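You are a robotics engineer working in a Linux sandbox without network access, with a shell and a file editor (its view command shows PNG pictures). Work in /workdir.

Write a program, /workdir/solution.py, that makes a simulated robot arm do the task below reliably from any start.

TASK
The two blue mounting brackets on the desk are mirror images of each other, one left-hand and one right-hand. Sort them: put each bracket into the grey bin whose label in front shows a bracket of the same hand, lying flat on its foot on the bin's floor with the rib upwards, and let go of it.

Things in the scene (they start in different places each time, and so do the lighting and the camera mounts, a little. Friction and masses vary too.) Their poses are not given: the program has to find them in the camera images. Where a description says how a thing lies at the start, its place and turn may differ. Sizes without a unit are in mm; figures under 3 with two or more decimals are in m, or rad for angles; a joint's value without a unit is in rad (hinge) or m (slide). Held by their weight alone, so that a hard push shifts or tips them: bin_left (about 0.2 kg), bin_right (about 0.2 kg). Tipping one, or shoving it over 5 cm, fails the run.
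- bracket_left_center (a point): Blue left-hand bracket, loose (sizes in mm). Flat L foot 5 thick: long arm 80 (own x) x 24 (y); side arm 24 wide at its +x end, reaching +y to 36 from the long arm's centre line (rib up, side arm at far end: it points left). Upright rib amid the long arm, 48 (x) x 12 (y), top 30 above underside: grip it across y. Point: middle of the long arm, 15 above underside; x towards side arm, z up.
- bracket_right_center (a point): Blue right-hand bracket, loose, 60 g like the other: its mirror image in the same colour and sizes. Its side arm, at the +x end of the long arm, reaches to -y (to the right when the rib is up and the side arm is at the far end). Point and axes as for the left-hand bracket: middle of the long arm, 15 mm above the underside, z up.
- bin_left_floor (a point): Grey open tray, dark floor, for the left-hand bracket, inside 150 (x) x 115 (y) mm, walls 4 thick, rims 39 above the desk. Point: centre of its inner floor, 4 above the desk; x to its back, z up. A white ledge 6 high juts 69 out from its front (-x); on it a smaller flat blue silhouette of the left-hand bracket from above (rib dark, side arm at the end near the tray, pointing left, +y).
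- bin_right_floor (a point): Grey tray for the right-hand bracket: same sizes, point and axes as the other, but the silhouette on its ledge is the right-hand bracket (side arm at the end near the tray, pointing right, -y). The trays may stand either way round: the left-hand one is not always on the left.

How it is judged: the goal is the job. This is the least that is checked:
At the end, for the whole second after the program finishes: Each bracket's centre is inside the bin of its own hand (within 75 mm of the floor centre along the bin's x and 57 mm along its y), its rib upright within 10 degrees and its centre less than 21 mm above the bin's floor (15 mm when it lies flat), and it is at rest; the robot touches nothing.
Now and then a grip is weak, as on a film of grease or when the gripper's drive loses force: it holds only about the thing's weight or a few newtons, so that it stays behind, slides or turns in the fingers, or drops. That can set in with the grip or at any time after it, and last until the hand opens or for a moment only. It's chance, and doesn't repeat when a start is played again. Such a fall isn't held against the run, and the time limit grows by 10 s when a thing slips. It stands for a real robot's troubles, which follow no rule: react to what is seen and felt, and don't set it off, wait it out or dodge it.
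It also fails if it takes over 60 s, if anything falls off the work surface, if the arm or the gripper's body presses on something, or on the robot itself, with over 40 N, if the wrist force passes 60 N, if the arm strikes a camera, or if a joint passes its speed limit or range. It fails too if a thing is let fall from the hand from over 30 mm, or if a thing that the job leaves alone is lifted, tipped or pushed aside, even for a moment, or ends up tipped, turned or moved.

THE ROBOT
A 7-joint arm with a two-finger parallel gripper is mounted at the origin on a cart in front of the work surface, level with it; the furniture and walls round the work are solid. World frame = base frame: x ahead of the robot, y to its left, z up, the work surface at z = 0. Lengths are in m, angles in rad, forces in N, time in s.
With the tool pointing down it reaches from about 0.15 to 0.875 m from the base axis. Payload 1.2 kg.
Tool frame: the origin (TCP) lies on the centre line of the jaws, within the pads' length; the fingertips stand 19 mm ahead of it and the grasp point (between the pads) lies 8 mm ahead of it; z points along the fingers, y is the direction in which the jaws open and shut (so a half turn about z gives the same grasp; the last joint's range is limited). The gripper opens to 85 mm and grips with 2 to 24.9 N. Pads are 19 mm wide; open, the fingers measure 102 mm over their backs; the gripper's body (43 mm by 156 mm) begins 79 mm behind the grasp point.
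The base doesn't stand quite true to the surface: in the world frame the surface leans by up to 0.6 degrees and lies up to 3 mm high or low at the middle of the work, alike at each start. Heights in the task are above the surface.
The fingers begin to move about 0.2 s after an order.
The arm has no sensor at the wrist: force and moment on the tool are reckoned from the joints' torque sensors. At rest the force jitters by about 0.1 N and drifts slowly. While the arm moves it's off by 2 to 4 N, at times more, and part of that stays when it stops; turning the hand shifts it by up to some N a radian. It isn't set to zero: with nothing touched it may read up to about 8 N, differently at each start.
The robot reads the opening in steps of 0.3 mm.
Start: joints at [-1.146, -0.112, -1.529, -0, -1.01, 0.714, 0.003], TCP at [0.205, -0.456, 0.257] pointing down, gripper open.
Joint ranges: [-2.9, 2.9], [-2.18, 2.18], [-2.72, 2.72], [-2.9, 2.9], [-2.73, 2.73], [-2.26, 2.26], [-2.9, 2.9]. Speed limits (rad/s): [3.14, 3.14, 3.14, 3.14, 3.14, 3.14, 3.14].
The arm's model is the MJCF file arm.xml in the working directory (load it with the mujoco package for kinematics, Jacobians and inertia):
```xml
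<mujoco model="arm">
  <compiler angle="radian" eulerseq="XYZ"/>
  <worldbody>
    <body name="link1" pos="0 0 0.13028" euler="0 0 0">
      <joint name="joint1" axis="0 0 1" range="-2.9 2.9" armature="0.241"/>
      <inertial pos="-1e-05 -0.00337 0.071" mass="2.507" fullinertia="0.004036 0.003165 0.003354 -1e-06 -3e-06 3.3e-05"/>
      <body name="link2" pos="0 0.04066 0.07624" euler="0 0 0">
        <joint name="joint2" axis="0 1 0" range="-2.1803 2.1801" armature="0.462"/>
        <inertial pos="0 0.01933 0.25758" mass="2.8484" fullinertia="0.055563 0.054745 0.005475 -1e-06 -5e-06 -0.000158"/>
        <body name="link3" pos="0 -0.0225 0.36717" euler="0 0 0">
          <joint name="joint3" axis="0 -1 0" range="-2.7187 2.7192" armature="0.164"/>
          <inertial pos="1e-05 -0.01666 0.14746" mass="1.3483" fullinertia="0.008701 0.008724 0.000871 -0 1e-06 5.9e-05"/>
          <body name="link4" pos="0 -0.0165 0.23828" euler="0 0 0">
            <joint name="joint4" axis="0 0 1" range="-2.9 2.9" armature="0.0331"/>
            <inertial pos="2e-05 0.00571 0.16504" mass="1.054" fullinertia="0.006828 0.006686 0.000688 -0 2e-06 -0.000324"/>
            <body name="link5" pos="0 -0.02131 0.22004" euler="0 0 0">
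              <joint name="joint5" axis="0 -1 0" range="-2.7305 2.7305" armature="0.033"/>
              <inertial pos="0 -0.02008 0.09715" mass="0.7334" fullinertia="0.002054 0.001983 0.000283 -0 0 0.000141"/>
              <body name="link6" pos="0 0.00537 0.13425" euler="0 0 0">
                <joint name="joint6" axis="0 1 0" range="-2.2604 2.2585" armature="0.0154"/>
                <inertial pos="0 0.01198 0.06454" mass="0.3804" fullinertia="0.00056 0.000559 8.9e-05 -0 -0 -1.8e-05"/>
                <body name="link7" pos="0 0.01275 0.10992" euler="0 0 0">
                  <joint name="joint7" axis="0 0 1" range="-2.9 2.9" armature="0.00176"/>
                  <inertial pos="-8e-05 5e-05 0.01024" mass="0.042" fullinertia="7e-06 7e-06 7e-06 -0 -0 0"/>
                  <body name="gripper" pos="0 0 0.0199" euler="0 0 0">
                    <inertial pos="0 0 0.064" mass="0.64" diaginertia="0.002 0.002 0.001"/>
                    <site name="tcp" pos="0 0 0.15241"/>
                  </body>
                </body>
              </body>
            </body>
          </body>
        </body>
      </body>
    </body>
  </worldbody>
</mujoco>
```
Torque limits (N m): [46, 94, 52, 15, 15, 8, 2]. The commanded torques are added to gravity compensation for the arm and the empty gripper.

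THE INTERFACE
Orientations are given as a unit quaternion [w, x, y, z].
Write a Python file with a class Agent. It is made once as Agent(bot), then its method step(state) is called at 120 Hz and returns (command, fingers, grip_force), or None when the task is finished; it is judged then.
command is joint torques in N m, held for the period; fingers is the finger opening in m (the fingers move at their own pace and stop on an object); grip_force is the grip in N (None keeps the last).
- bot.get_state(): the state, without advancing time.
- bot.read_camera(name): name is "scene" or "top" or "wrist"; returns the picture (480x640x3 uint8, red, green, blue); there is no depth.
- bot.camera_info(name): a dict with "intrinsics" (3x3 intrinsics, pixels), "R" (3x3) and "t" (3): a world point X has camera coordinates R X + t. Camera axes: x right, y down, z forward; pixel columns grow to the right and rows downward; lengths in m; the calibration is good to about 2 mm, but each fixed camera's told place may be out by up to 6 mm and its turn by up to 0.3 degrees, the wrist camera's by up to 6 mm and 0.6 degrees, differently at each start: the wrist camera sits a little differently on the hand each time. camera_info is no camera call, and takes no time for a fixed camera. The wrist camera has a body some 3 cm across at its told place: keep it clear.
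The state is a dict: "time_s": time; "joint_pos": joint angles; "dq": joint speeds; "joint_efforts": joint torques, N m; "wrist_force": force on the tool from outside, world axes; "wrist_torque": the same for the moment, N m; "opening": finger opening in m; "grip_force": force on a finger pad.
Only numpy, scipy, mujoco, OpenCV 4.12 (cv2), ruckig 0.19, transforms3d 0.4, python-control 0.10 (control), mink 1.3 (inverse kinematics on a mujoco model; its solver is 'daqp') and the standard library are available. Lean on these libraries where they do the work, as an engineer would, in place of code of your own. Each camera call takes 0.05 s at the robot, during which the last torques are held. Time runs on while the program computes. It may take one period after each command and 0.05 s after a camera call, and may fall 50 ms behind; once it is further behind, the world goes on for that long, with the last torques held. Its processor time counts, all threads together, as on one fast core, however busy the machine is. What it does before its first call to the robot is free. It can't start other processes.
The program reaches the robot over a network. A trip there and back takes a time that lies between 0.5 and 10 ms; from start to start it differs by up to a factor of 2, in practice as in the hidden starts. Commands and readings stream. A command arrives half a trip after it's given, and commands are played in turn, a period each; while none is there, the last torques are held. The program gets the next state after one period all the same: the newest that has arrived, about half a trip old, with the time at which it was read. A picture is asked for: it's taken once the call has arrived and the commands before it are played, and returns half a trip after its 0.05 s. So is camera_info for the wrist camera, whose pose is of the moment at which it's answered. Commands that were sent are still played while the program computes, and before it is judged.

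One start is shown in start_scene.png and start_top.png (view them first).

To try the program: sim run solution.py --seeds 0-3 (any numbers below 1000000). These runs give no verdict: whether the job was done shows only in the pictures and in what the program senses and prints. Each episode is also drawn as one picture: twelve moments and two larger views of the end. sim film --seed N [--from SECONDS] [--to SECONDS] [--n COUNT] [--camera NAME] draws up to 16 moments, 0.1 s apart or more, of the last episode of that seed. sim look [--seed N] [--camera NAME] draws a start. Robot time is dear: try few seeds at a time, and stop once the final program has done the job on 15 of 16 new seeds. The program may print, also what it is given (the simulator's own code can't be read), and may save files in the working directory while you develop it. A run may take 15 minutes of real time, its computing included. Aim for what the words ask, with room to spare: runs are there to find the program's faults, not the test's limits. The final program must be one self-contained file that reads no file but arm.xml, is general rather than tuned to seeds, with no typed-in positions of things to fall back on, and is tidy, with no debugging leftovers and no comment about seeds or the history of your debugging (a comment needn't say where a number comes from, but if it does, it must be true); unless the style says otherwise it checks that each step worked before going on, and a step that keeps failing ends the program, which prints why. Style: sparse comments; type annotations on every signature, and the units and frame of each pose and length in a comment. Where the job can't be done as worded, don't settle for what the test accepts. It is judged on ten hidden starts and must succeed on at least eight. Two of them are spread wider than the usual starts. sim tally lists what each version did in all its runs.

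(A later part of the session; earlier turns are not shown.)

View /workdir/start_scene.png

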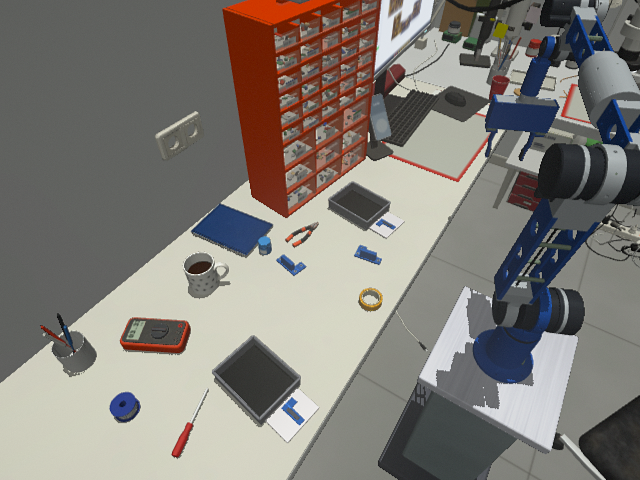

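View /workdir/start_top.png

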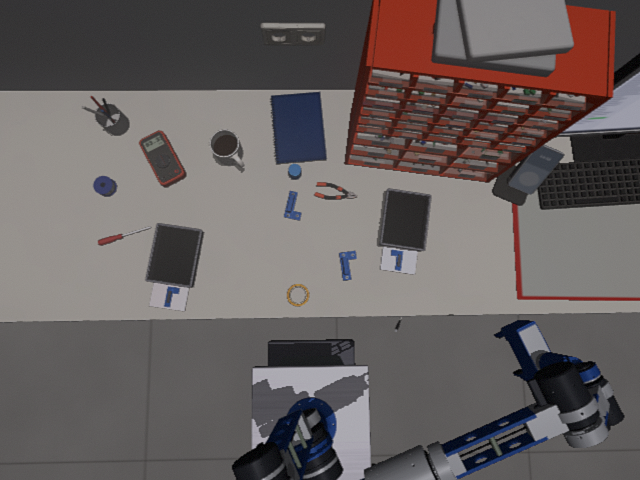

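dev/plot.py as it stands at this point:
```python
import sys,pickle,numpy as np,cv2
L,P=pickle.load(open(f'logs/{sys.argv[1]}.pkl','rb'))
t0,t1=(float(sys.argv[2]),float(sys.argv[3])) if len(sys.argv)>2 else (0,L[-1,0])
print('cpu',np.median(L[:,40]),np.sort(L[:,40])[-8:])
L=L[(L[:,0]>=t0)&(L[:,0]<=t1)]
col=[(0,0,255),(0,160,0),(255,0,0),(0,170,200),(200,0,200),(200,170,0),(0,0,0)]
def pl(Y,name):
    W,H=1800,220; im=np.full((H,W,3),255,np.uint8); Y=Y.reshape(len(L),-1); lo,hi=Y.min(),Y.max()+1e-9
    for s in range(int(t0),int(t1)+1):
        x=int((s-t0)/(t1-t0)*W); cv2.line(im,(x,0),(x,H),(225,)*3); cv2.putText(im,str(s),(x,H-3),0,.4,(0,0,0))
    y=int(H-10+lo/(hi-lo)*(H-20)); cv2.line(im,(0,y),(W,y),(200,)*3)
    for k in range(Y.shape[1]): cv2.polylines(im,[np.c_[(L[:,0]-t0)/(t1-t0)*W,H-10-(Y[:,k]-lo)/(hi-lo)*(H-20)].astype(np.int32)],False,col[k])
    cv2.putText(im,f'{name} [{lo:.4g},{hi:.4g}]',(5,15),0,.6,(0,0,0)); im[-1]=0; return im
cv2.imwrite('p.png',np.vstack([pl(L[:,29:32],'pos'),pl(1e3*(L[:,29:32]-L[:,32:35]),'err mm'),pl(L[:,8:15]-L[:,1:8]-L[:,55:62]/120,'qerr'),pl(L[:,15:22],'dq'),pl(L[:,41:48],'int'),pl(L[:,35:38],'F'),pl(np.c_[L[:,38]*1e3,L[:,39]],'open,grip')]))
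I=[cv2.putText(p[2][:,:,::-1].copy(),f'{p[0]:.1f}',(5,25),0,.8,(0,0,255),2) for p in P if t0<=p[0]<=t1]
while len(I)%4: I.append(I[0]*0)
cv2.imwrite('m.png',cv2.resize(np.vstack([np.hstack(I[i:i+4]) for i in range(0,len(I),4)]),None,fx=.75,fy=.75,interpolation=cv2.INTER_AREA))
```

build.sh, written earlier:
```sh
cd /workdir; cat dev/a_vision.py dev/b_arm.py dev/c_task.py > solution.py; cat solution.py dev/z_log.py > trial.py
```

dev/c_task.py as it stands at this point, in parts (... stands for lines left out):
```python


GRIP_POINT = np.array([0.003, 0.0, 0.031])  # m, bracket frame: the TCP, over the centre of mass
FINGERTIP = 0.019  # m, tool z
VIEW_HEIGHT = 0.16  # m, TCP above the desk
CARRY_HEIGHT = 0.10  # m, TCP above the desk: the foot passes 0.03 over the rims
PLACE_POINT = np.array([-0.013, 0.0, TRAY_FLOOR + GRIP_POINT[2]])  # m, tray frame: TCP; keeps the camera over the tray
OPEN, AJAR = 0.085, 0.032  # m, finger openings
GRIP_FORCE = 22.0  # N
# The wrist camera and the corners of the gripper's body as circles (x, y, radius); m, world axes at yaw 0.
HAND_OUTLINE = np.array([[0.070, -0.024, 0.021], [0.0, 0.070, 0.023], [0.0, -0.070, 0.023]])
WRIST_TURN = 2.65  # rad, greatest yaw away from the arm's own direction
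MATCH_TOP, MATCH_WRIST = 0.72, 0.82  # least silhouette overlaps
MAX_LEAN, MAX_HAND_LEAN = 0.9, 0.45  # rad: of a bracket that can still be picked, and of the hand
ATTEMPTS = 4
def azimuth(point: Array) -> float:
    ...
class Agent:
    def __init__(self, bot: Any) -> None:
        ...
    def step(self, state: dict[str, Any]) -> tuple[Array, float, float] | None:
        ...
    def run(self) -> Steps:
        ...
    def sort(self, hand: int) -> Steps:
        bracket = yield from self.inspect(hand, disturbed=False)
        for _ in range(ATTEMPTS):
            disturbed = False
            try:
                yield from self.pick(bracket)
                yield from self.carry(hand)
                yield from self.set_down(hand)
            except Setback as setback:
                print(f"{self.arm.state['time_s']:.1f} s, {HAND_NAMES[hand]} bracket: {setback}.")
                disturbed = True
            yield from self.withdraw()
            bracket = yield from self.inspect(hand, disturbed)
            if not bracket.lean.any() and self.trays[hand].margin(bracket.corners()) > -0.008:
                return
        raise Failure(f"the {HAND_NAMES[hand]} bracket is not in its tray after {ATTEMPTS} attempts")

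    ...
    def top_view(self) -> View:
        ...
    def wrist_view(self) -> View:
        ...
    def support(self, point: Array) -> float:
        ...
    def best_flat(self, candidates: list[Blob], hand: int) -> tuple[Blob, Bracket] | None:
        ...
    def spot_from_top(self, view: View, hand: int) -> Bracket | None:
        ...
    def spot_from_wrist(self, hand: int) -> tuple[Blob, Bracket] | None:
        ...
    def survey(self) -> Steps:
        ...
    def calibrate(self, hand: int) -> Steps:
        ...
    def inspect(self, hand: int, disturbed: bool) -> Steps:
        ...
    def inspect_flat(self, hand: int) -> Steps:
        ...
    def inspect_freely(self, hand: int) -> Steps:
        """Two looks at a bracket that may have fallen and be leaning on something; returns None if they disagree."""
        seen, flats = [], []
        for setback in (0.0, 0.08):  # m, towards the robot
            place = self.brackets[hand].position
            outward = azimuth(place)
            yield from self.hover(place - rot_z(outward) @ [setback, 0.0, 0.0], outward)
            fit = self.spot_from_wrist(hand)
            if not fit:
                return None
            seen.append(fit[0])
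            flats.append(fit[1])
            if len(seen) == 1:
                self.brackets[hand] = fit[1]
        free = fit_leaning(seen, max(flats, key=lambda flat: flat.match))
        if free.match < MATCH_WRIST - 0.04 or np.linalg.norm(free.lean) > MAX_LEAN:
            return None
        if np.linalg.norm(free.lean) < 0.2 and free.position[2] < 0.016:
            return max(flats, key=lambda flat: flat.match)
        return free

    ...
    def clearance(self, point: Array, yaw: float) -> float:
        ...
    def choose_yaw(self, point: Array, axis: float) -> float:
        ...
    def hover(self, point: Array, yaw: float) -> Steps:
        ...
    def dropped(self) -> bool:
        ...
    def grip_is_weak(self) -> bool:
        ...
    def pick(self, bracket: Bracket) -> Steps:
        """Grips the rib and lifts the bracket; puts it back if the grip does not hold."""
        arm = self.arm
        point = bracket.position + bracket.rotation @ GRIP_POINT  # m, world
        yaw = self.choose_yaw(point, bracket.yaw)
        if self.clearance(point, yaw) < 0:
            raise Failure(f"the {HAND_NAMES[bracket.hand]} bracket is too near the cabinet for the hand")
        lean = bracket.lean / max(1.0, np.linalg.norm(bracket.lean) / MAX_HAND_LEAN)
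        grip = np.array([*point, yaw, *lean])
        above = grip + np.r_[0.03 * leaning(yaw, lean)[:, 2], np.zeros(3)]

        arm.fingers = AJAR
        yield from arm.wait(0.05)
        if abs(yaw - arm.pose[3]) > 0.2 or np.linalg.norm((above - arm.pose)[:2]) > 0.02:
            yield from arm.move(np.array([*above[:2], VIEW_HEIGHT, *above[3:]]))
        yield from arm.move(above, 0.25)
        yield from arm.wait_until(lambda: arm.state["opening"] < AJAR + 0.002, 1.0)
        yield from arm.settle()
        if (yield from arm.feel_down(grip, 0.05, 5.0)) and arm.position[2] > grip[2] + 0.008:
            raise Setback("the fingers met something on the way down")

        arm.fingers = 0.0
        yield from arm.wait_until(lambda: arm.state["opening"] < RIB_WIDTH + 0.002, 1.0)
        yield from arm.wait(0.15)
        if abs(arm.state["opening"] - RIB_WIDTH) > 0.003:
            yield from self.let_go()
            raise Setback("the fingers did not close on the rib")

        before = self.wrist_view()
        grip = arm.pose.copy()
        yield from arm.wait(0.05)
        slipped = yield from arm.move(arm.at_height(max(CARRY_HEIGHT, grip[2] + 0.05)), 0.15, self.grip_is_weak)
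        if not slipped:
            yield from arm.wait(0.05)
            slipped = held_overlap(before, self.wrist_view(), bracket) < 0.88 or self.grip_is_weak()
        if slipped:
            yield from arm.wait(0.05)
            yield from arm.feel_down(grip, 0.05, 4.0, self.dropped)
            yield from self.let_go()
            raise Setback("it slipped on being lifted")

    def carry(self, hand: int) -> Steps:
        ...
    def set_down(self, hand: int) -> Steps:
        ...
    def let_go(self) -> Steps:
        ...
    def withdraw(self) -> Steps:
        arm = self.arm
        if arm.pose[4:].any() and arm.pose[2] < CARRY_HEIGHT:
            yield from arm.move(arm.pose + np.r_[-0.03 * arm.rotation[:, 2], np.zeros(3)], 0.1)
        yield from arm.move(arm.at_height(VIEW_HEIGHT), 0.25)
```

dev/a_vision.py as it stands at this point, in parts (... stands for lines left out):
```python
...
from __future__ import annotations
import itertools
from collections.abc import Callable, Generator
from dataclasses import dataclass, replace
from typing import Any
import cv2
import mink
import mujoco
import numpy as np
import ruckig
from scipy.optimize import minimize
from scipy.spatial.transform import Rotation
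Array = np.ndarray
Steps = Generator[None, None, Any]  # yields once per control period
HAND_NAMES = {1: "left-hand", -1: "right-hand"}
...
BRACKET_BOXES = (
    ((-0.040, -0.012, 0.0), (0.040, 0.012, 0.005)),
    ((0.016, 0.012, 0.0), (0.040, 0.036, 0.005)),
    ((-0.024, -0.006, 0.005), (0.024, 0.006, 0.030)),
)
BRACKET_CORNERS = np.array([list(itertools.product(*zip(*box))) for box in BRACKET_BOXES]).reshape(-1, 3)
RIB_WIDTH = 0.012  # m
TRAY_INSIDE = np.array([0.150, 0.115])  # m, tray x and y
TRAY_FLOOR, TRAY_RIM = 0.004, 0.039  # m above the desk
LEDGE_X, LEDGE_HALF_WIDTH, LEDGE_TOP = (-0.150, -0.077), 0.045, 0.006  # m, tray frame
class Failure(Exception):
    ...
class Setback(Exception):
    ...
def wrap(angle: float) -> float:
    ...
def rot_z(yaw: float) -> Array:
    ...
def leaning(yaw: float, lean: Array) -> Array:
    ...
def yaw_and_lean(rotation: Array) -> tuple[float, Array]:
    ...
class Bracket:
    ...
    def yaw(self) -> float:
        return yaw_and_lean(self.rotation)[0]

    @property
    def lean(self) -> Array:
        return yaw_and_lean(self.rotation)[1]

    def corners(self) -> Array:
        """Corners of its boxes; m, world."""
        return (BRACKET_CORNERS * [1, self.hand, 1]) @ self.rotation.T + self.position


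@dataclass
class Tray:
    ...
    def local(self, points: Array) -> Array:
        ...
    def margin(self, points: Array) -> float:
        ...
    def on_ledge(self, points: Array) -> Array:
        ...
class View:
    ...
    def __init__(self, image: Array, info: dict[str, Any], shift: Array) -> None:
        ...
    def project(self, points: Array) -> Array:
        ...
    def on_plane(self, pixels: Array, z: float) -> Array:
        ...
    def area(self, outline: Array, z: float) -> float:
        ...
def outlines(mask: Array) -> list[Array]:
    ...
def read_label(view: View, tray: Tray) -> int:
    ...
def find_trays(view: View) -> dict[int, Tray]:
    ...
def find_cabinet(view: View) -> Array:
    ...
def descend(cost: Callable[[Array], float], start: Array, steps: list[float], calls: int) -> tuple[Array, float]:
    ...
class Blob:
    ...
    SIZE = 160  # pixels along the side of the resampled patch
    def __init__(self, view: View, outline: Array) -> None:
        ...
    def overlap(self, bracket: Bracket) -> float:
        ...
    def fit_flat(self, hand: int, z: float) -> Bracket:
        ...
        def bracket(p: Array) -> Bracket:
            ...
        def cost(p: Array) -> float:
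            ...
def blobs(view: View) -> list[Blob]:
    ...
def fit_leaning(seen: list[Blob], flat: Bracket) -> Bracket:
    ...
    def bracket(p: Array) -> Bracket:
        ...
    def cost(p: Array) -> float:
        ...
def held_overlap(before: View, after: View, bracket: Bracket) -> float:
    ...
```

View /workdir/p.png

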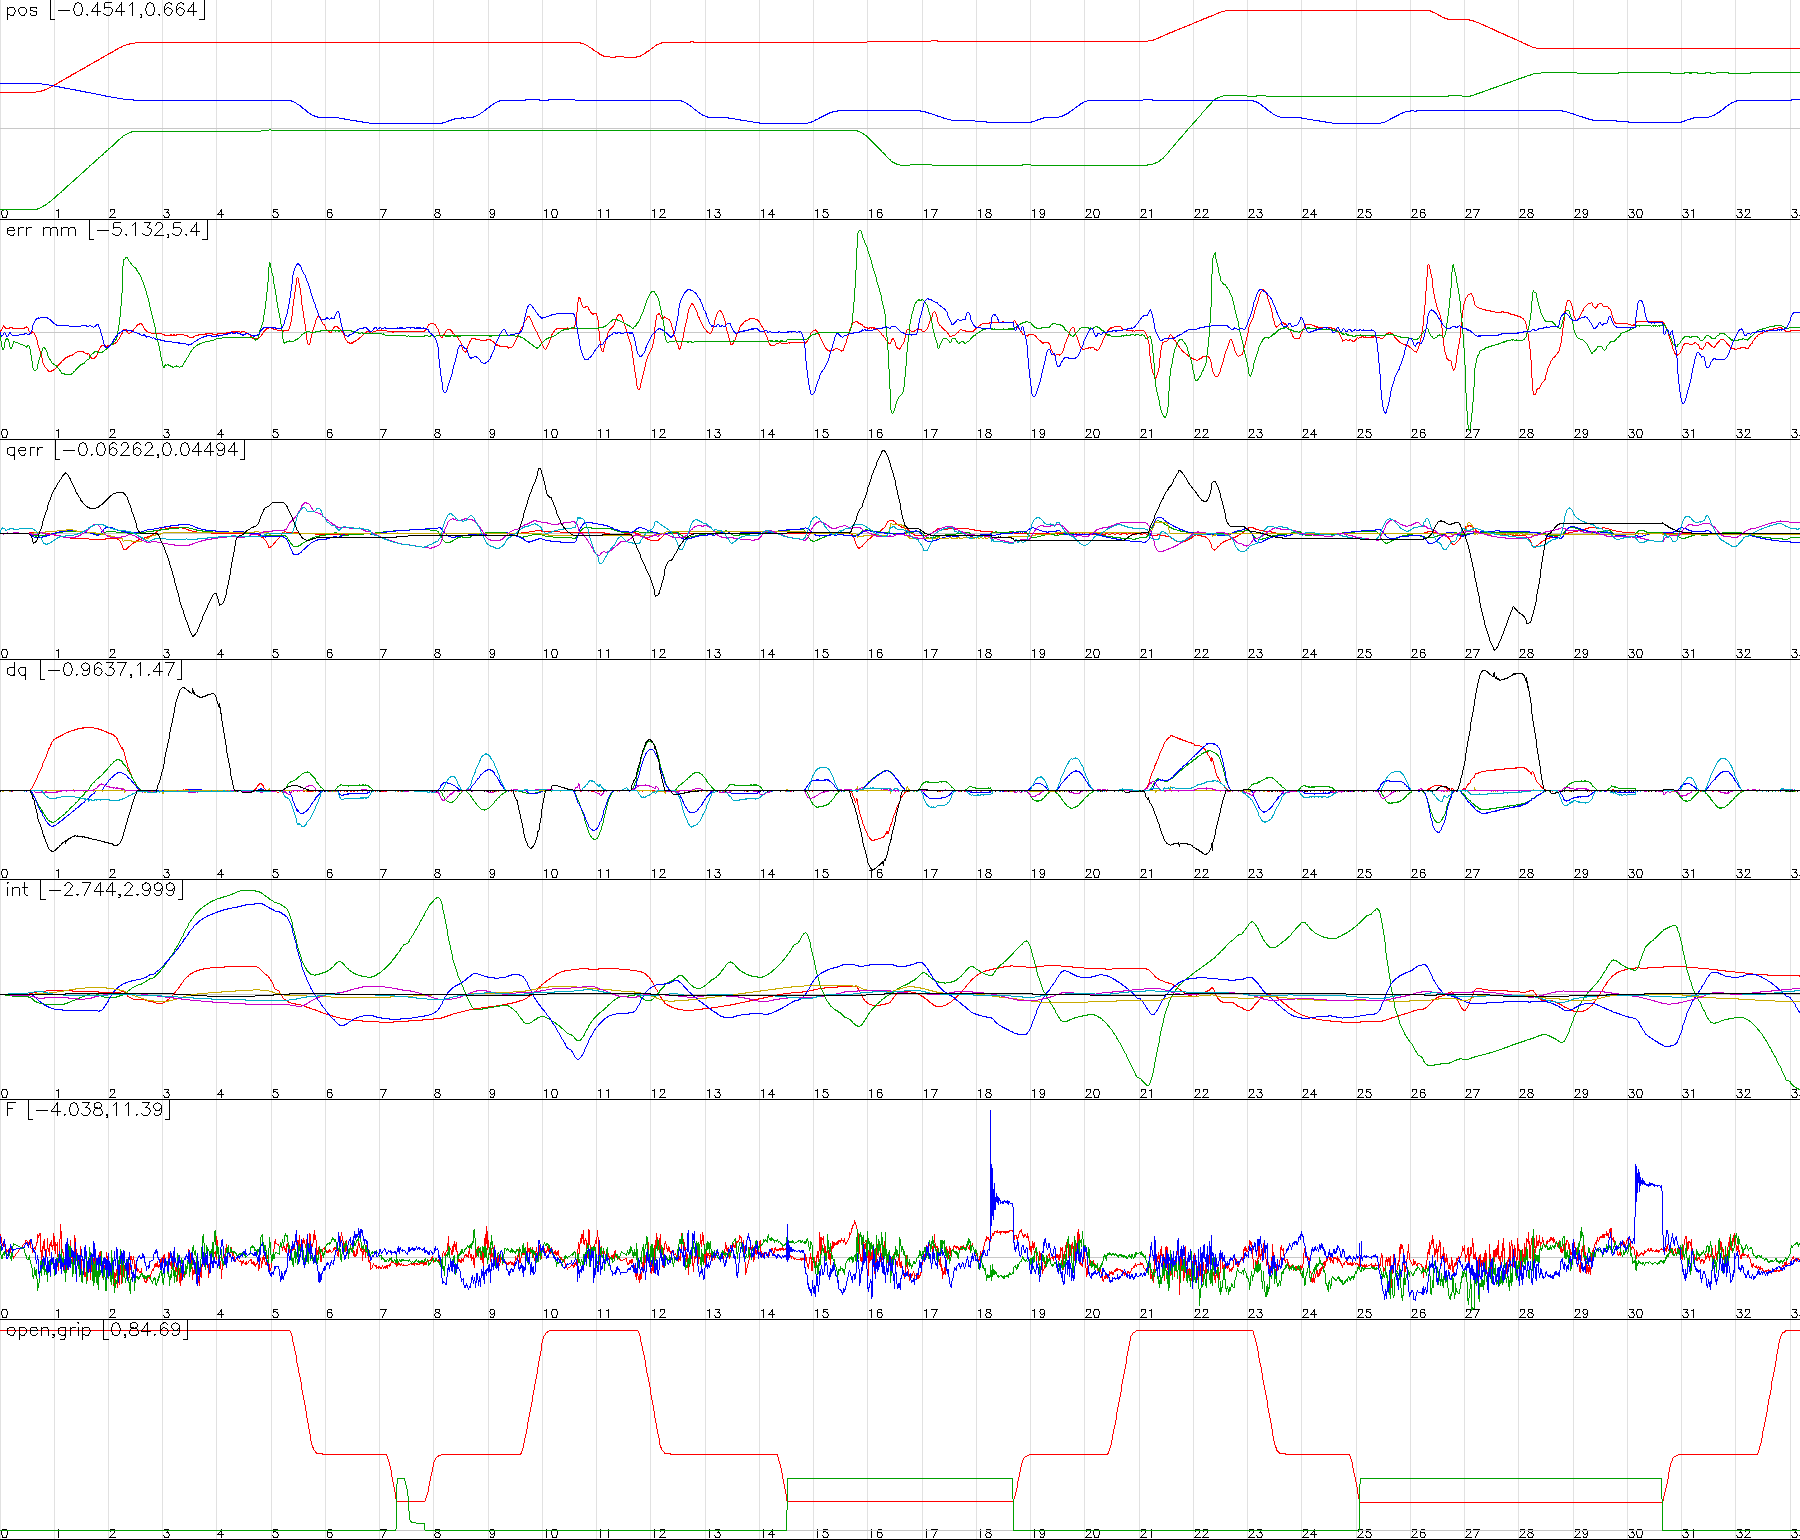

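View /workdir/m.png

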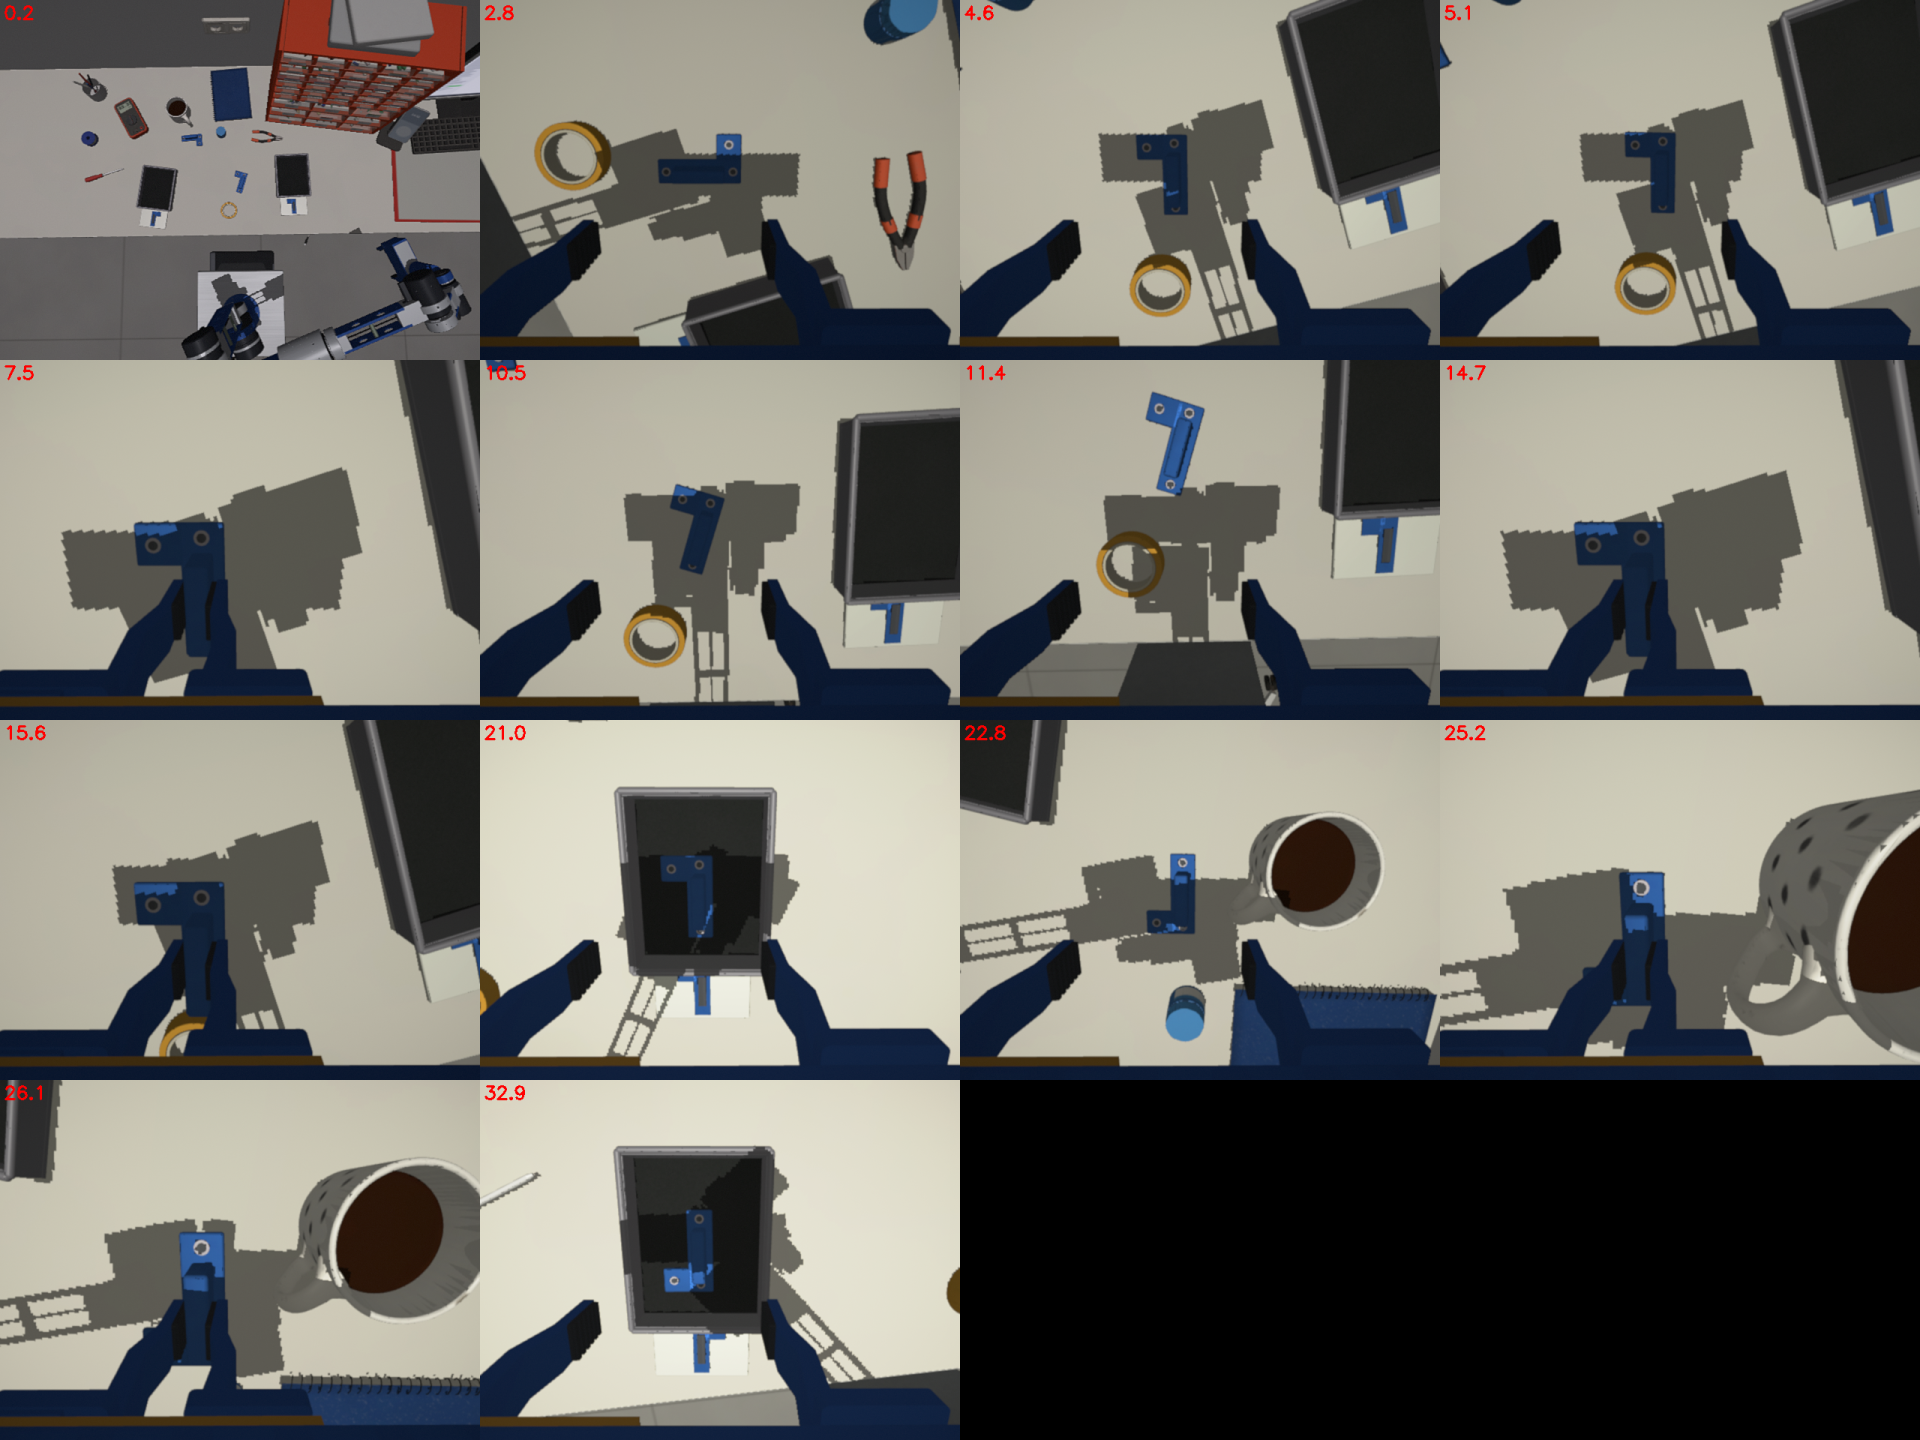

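```bash
cd /workdir; cat > dev/an2.py <<'E'
import sys,pickle,numpy as np,cv2
sys.path.insert(0,'dev'); from a_vision import *
np.set_printoptions(precision=4,suppress=True,linewidth=170)
L,P=pickle.load(open('logs/1.pkl','rb'))
V={k:View(P[k][2],P[k][3],np.zeros(3)) for k in (10,11,12)}
rim={10:[(1383,865),(1325,812),(1325,928),(1268,870)],12:[(420,1159),(337,1240),(415,1321)]}
for z in (0.08,0.085,0.09,0.095,0.1,0.105):
    out=[]
    for k,(ox,oy) in ((10,(960,720)),(12,(0,1080))):
        p=V[k].on_plane((np.array(rim[k],float)-[ox,oy])/.75,z)[:,:2]
        x=np.linalg.lstsq(np.c_[2*p,np.ones(len(p))],(p**2).sum(1),rcond=None)[0]; out.append((x[:2],round(np.sqrt(x[2]+x[:2]@x[:2]),4)))
    print(z,out)
print(P[11][4])
E
python dev/an2.py; sim film --seed 3 --from 23.5 --to 27.5 --n 6
```

```text
0.08 [(array([0.7636, 0.2312]), np.float64(0.0408)), (array([0.7691, 0.2313]), np.float64(0.0422))]
0.085 [(array([0.7615, 0.2318]), np.float64(0.0398)), (array([0.7661, 0.232 ]), np.float64(0.0408))]
0.09 [(array([0.7595, 0.2324]), np.float64(0.0389)), (array([0.7631, 0.2328]), np.float64(0.0394))]
0.095 [(array([0.7575, 0.2331]), np.float64(0.0379)), (array([0.7602, 0.2335]), np.float64(0.0381))]
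0.1 [(array([0.7554, 0.2337]), np.float64(0.037)), (array([0.7572, 0.2343]), np.float64(0.0367))]
0.105 [(array([0.7534, 0.2343]), np.float64(0.036)), (array([0.7542, 0.235 ]), np.float64(0.0353))]
[0.6618 0.182  0.0311]
picture: /workdir/pics/part_0_3.png
```

```bash
cd /workdir; python - <<'E'
s=open('dev/c_task.py').read()
s=s.replace("[0.003, 0.0, 0.031]","[0.003, 0.0, 0.034]").replace("CARRY_HEIGHT = 0.10  # m, TCP above the desk: the foot passes 0.03 over the rims","CARRY_HEIGHT = 0.103  # m, TCP above the desk: the foot passes 0.03 over the rims")
s=s.replace("grip[2] + 0.008:","grip[2] + 0.006:")
s=s.replace("if not bracket.lean.any() and self","if bracket.lies_flat and self")
s=s.replace("if arm.pose[4:].any() and arm.pose[2] < CARRY_HEIGHT:","if np.linalg.norm(arm.pose[4:]) > 0.05:")
old=s[s.index('        """Two looks at'):s.index("        if free.match <")]
s=s.replace(old,'''        """Finds a bracket that may have fallen and be leaning, and looks at it from two places; None if unclear."""
        fits = []
        for inward in (0.035, 0.0, 0.07):  # m, towards the robot
            place = self.brackets[hand].position
            outward = azimuth(place)
            yield from self.hover(place - rot_z(outward) @ [inward, 0.0, 0.0], outward)
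            fit = self.spot_from_wrist(hand)
            if not fit:
                return None
            fits.append(fit)
            self.brackets[hand] = fit[1]
        seen, flats = zip(*fits[1:])
        free = fit_leaning(list(seen), flats[0])
''').replace("            return max(flats, key=lambda flat: flat.match)\n","            return flats[0]\n")
open('dev/c_task.py','w').write(s)
s=open('dev/a_vision.py').read()
s=s.replace('''    def corners(''','''    @property
    def lies_flat(self) -> bool:
        return bool(np.linalg.norm(self.lean) < 0.01 and self.position[2] < TRAY_FLOOR + 0.002)

    def corners(''')
open('dev/a_vision.py','w').write(s)
E
cat > dev/y_drop.py <<'E'

_Logged=Agent
class Agent(_Logged):
    TRIG=[-0.062,-0.045]
    def __init__(s,bot): s._n=0; s._done=[]; s._h=None; super().__init__(bot)
    def carry(s,h):
        s._h=h
        try: yield from super().carry(h)
        finally: s._h=None
    def step(s,st):
        r=super().step(st)
        if r and s._h and s._h not in s._done and s.trays[s._h].margin(s.arm.position)>s.TRIG[len(s._done)]:
            s._done.append(s._h); s._n=8; print('  FORCED DROP',st['time_s'])
        if r and s._n>0: s._n-=1; return r[0],0.025,r[2]
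        return r
E
sh dev/build.sh; cat trial.py dev/y_drop.py > trial_drop.py; sim run trial_drop.py --seeds 17; python dev/plot.py 2
```

View /workdir/m.png

```text
seed 17: ran (17.63 s, 0.11 s of it while the program computed)
  peaks (forces smoothed over 0.04 s; joint_speed as a share of its limit): {'wrist_N': 1.84, 'joint_speed': 0.5}
  printed:
      2.2 wrist 1 (array([ 0.4712, -0.0888,  0.    ]), -2.82, 0.92, 'tray margin', -0.415)
      4.0 wrist 1 (array([ 0.4726, -0.0834,  0.    ]), -2.8, 0.921, 'tray margin', -0.41)
      shifts [ 0.0039 -0.0007  0.    ] [ 0.0058 -0.0038  0.    ] clear [0.237, 0.239]
      4.5 wrist 1 (array([ 0.4697, -0.0852,  0.    ]), -2.82, 0.908, 'tray margin', -0.408)
      held 0.991
      FORCED DROP 9.1
    9.6 s, left-hand bracket: it fell on the way.
      11.5 wrist 1 (array([0.5334, 0.3423, 0.004 ]), 2.81, 0.604, 'tray margin', 0.008)
      12.3 wrist 1 (array([0.5367, 0.341 , 0.004 ]), 2.72, 0.566, 'tray margin', 0.01)
      13.2 wrist 1 (array([0.5334, 0.3413, 0.004 ]), 2.82, 0.614, 'tray margin', 0.009)
      free [0.5308 0.3271 0.0152] -2.97 [-1.7899 -0.1328] 0.955
    Giving up: the left-hand bracket is nowhere to be seen with its rib upwards.
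    log 2
seed 17 drawn, picture: /workdir/pics/film_4_17.png
1 run
cpu 0.0 [0.01419466 0.015238   0.01558468 0.01671188 0.01786886 0.03822854
 0.12314674 0.14244501]
```

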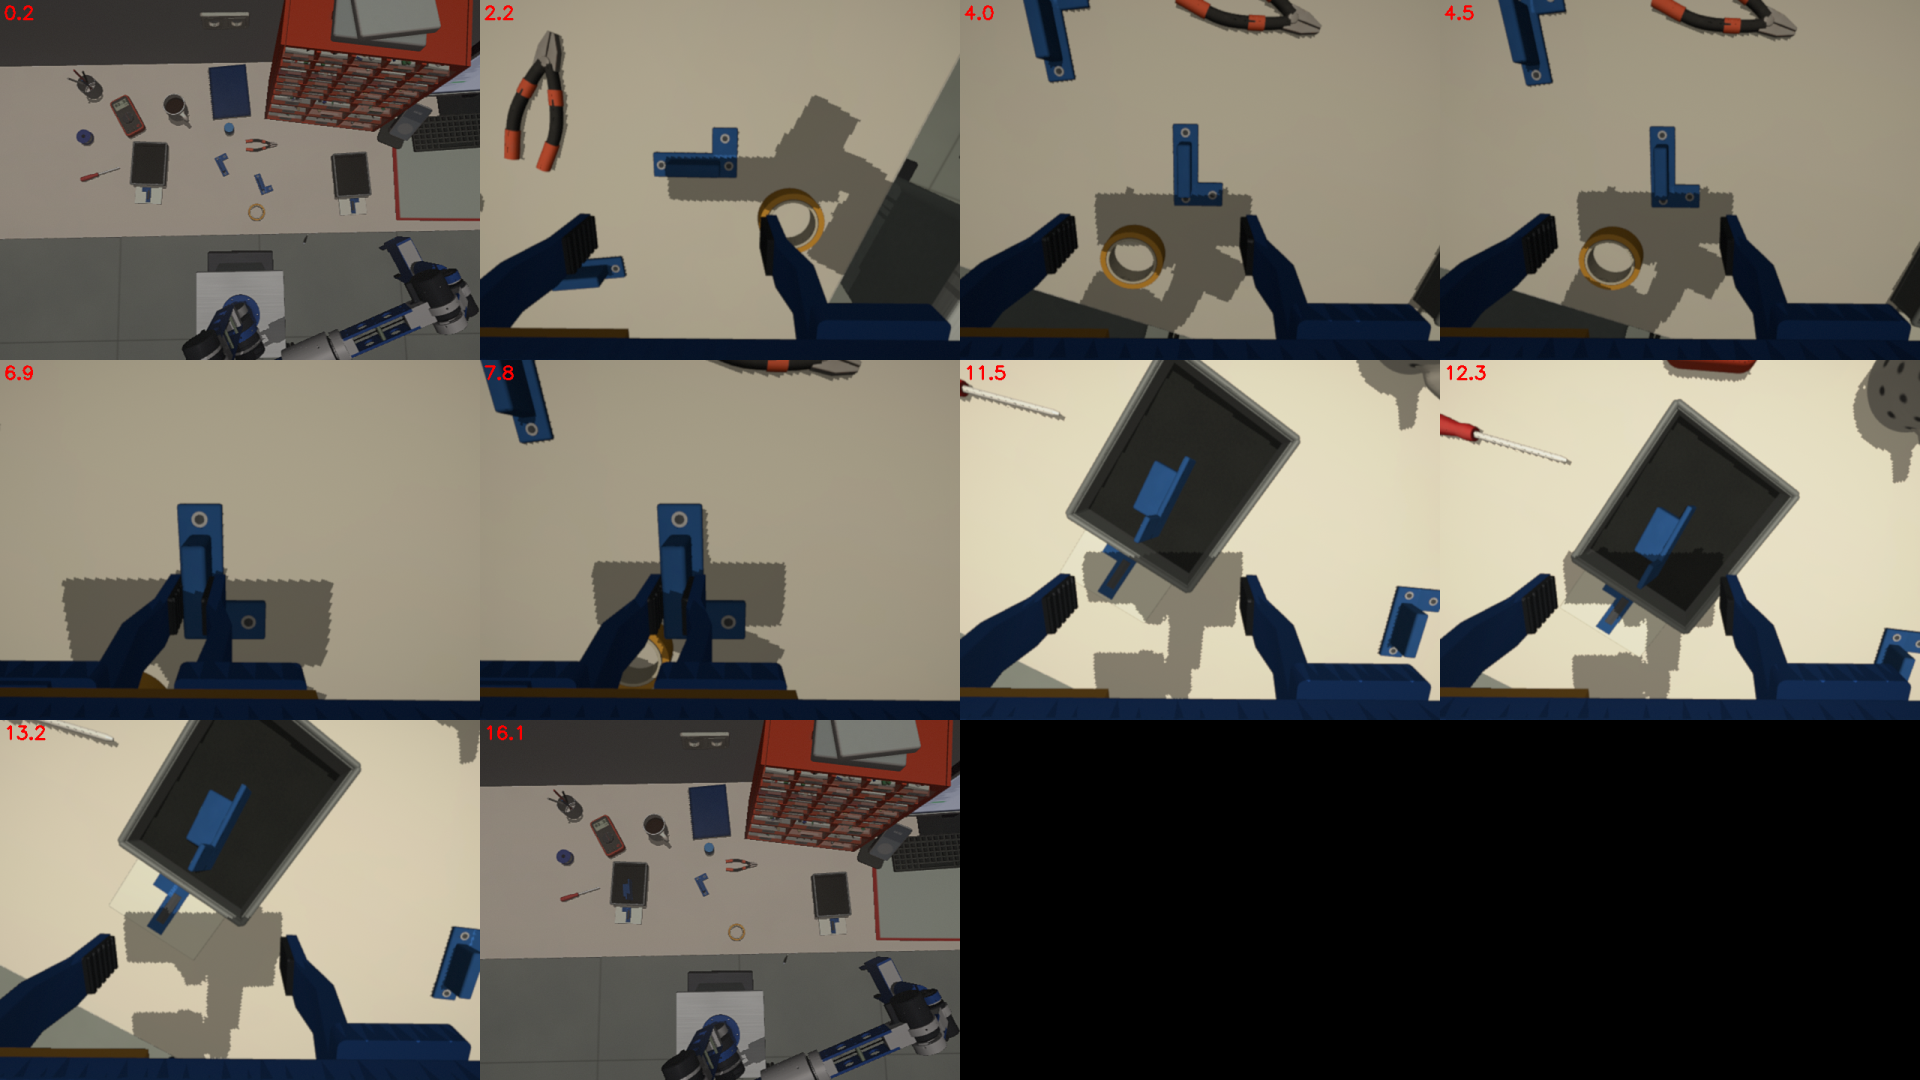

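```bash
cd /workdir; cat > dev/drop2.py <<'E'
import mujoco,numpy as np,collections
from scipy.spatial.transform import Rotation as R
from multiprocessing import Pool
m=mujoco.MjModel.from_xml_string('''<mujoco><option timestep="0.001" cone="elliptic"/><default><geom solref="0.005 1" friction="0.6"/></default><worldbody><geom type="plane" size="1 1 1"/>
<geom type="box" size=".002 .2 .0185" pos="0 0 .0185"/><geom type="box" size=".002 .2 .0185" pos=".119 0 .0185"/>
<body><freejoint/><geom type="box" size=".04 .012 .0025" pos="0 0 .0025" density="2230"/><geom type="box" size=".012 .012 .0025" pos=".028 .024 .0025" density="2230"/><geom type="box" size=".024 .006 .0125" pos="0 0 .0175" density="2230"/></body></worldbody></mujoco>''')
def f(a):
    yaw,h,v=a; g=np.random.default_rng(0); C=collections.Counter()
    for x in np.arange(-.1,.05,.001):
        d=mujoco.MjData(m); d.qpos[0]=x; d.qpos[2]=h; d.qpos[3:]=R.from_euler('ZY',[np.radians(yaw)+g.normal()*.1,g.uniform(-.1,.2)]).as_quat(scalar_first=True)
        d.qvel[0]=min(v,np.sqrt(2*.9*(.06-x)))
        mujoco.mj_step(m,d,1300); z=d.xmat[1][6:]
        C['flat' if z[2]>.98 else 'lean' if z[2]>.62 else 'A' if z[1]>.9 else 'B' if z[2]<-.6 and z[1]<-.4 else 'inv' if z[2]<-.95 else 'other']+=1
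    return a,dict(C)
for r in Pool(4).map(f,[(y,h,v) for h,v in[(.067,.3),(.055,.3),(.067,.15)] for y in (0,45,90,135,180,225,270,315)]): print(r)
E
python dev/drop2.py
```

```bash
cd /workdir; sim run trial.py --seeds 11,19,20,9 2>&1 || sim run trial.py --seeds 19-20
```

```text
((0, 0.067, 0.3), {'flat': 73, 'lean': 66, 'other': 4, 'inv': 7, 'A': 1})
((45, 0.067, 0.3), {'flat': 84, 'B': 23, 'other': 9, 'lean': 15, 'A': 20})
((90, 0.067, 0.3), {'flat': 98, 'B': 14, 'A': 39})
((135, 0.067, 0.3), {'flat': 51, 'lean': 52, 'other': 3, 'inv': 1, 'A': 43, 'B': 1})
((180, 0.067, 0.3), {'flat': 65, 'lean': 71, 'other': 7, 'inv': 6, 'A': 2})
((225, 0.067, 0.3), {'flat': 81, 'lean': 32, 'A': 16, 'other': 1, 'B': 21})
((270, 0.067, 0.3), {'flat': 101, 'A': 31, 'lean': 2, 'B': 17})
((315, 0.067, 0.3), {'flat': 68, 'A': 32, 'lean': 47, 'inv': 3, 'other': 1})
((0, 0.055, 0.3), {'flat': 76, 'lean': 63, 'other': 4, 'inv': 6, 'B': 2})
((45, 0.055, 0.3), {'flat': 82, 'other': 8, 'lean': 22, 'B': 22, 'A': 17})
((90, 0.055, 0.3), {'flat': 94, 'B': 15, 'A': 38, 'lean': 4})
((135, 0.055, 0.3), {'flat': 55, 'lean': 55, 'other': 3, 'inv': 1, 'A': 37})
((180, 0.055, 0.3), {'flat': 67, 'lean': 71, 'inv': 7, 'other': 6})
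((225, 0.055, 0.3), {'flat': 75, 'lean': 43, 'A': 12, 'other': 4, 'B': 17})
((270, 0.055, 0.3), {'flat': 102, 'A': 31, 'B': 16, 'other': 1, 'lean': 1})
((315, 0.055, 0.3), {'flat': 64, 'A': 38, 'lean': 42, 'other': 3, 'inv': 4})
((0, 0.067, 0.15), {'flat': 75, 'lean': 64, 'other': 2, 'B': 3, 'inv': 7})
((45, 0.067, 0.15), {'flat': 82, 'lean': 28, 'other': 5, 'B': 19, 'A': 17})
((90, 0.067, 0.15), {'flat': 99, 'lean': 4, 'B': 12, 'other': 1, 'A': 35})
((135, 0.067, 0.15), {'flat': 62, 'lean': 48, 'other': 1, 'inv': 3, 'A': 36, 'B': 1})
((180, 0.067, 0.15), {'flat': 73, 'lean': 66, 'other': 6, 'inv': 6})
((225, 0.067, 0.15), {'flat': 82, 'lean': 34, 'A': 14, 'B': 17, 'other': 4})
((270, 0.067, 0.15), {'flat': 104, 'A': 32, 'B': 15})
((315, 0.067, 0.15), {'flat': 65, 'A': 39, 'lean': 46, 'inv': 1})
```

```text
seed 11: ran (25.04 s, 0.12 s of it while the program computed)
  peaks (forces smoothed over 0.04 s; joint_speed as a share of its limit): {'wrist_N': 2.63, 'joint_speed': 0.59}
  printed:
      2.3 wrist -1 (array([ 0.4527, -0.0413,  0.    ]), 0.89, 0.886, 'tray margin', -0.147)
      4.1 wrist -1 (array([ 0.4583, -0.0459,  0.    ]), 0.9, 0.921, 'tray margin', -0.143)
      shifts [-0.0037  0.0035  0.    ] [0.008  0.0006 0.    ] clear [0.219, 0.192]
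      4.7 wrist -1 (array([ 0.4581, -0.0405,  0.    ]), 0.9, 0.925, 'tray margin', -0.147)
      held 0.983
      11.2 let go z 0.0296 ref 0.0290
      13.3 wrist -1 (array([ 0.5726, -0.2226,  0.004 ]), -0.13, 0.969, 'tray margin', 0.019)
      15.0 wrist 1 (array([0.4988, 0.0999, 0.    ]), 0.93, 0.916, 'tray margin', -0.129)
      held 0.985
      21.4 let go z 0.0373 ref 0.0368
      23.5 wrist 1 (array([0.5699, 0.2341, 0.004 ]), -0.19, 0.982, 'tray margin', 0.02)
    Both brackets lie in their trays.
    log 6
seed 19: ran (26.38 s, 0.12 s of it while the program computed)
  peaks (forces smoothed over 0.04 s; joint_speed as a share of its limit): {'wrist_N': 3.74, 'joint_speed': 0.5}
  printed:
      2.6 wrist -1 (array([ 0.3867, -0.1571,  0.    ]), -0.5, 0.887, 'tray margin', -0.367)
      4.4 wrist -1 (array([ 0.3902, -0.1573,  0.    ]), -0.5, 0.908, 'tray margin', -0.367)
      shifts [ 0.0008 -0.0023  0.    ] [-0.0041 -0.0074  0.    ] clear [0.123, 0.249]
      5.0 wrist -1 (array([ 0.3881, -0.1586,  0.    ]), -0.51, 0.901, 'tray margin', -0.361)
      held 0.975
      12.0 let go z 0.0358 ref 0.0353
      14.0 wrist -1 (array([0.4952, 0.2108, 0.004 ]), 0.02, 0.969, 'tray margin', 0.021)
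      15.4 wrist 1 (array([0.6431, 0.0808, 0.    ]), -0.4, 0.893, 'tray margin', -0.346)
      held 0.994
      22.8 let go z 0.0405 ref 0.0400
      24.8 wrist 1 (array([ 0.5649, -0.2834,  0.004 ]), -0.17, 0.974, 'tray margin', 0.02)
    Both brackets lie in their trays.
    log 5
seed 20: ran (26.84 s, 0.12 s of it while the program computed)
  peaks (forces smoothed over 0.04 s; joint_speed as a share of its limit): {'wrist_N': 5.17, 'joint_speed': 0.62}
  printed:
      2.7 wrist -1 (array([0.5121, 0.0614, 0.    ]), 1.84, 0.907, 'tray margin', -0.229)
      4.5 wrist -1 (array([0.5122, 0.0616, 0.    ]), 1.83, 0.929, 'tray margin', -0.229)
      shifts [-0.0001  0.      0.    ] [0.0021 0.0057 0.    ] clear [0.113, 0.218]
      5.0 wrist -1 (array([0.5117, 0.0621, 0.    ]), 1.84, 0.943, 'tray margin', -0.233)
      held 0.993
      11.8 let go z 0.0370 ref 0.0365
      13.9 wrist -1 (array([0.4468, 0.3036, 0.004 ]), -2.96, 0.978, 'tray margin', 0.022)
      15.9 wrist 1 (array([ 0.522, -0.149,  0.   ]), -1.22, 0.944, 'tray margin', -0.274)
      held 0.986
      23.2 let go z 0.0398 ref 0.0393
      25.3 wrist 1 (array([ 0.4468, -0.439 ,  0.004 ]), -0.0, 0.974, 'tray margin', 0.02)
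    Both brackets lie in their trays.
    log 4
seed 9: ran (24.62 s, 0.12 s of it while the program computed)
  peaks (forces smoothed over 0.04 s; joint_speed as a share of its limit): {'wrist_N': 4.66, 'joint_speed': 0.51}
  printed:
      2.3 wrist -1 (array([ 0.4362, -0.0456,  0.    ]), -1.1, 0.844, 'tray margin', -0.252)
      4.1 wrist -1 (array([ 0.432, -0.046,  0.   ]), -1.1, 0.907, 'tray margin', -0.252)
      shifts [0.0012 0.0027 0.    ] [-0.0069 -0.0021  0.    ] clear [0.17, 0.228]
      4.7 wrist -1 (array([ 0.4338, -0.0444,  0.    ]), -1.09, 0.907, 'tray margin', -0.25)
      held 0.996
      11.3 let go z 0.0366 ref 0.0361
      13.3 wrist -1 (array([0.4382, 0.218 , 0.004 ]), 0.16, 0.973, 'tray margin', 0.02)
      14.6 wrist 1 (array([0.5046, 0.0191, 0.    ]), -2.96, 0.902, 'tray margin', -0.188)
      held 0.984
      21.0 let go z 0.0392 ref 0.0387
      23.1 wrist 1 (array([ 0.5503, -0.2083,  0.004 ]), -3.04, 0.976, 'tray margin', 0.021)
    Both brackets lie in their trays.
    log 3
seed 9 drawn, picture: /workdir/pics/film_8_9.png
seed 11 drawn, picture: /workdir/pics/film_8_11.png
seed 19 drawn, picture: /workdir/pics/film_8_19.png
seed 20 drawn, picture: /workdir/pics/film_8_20.png
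4 run
```

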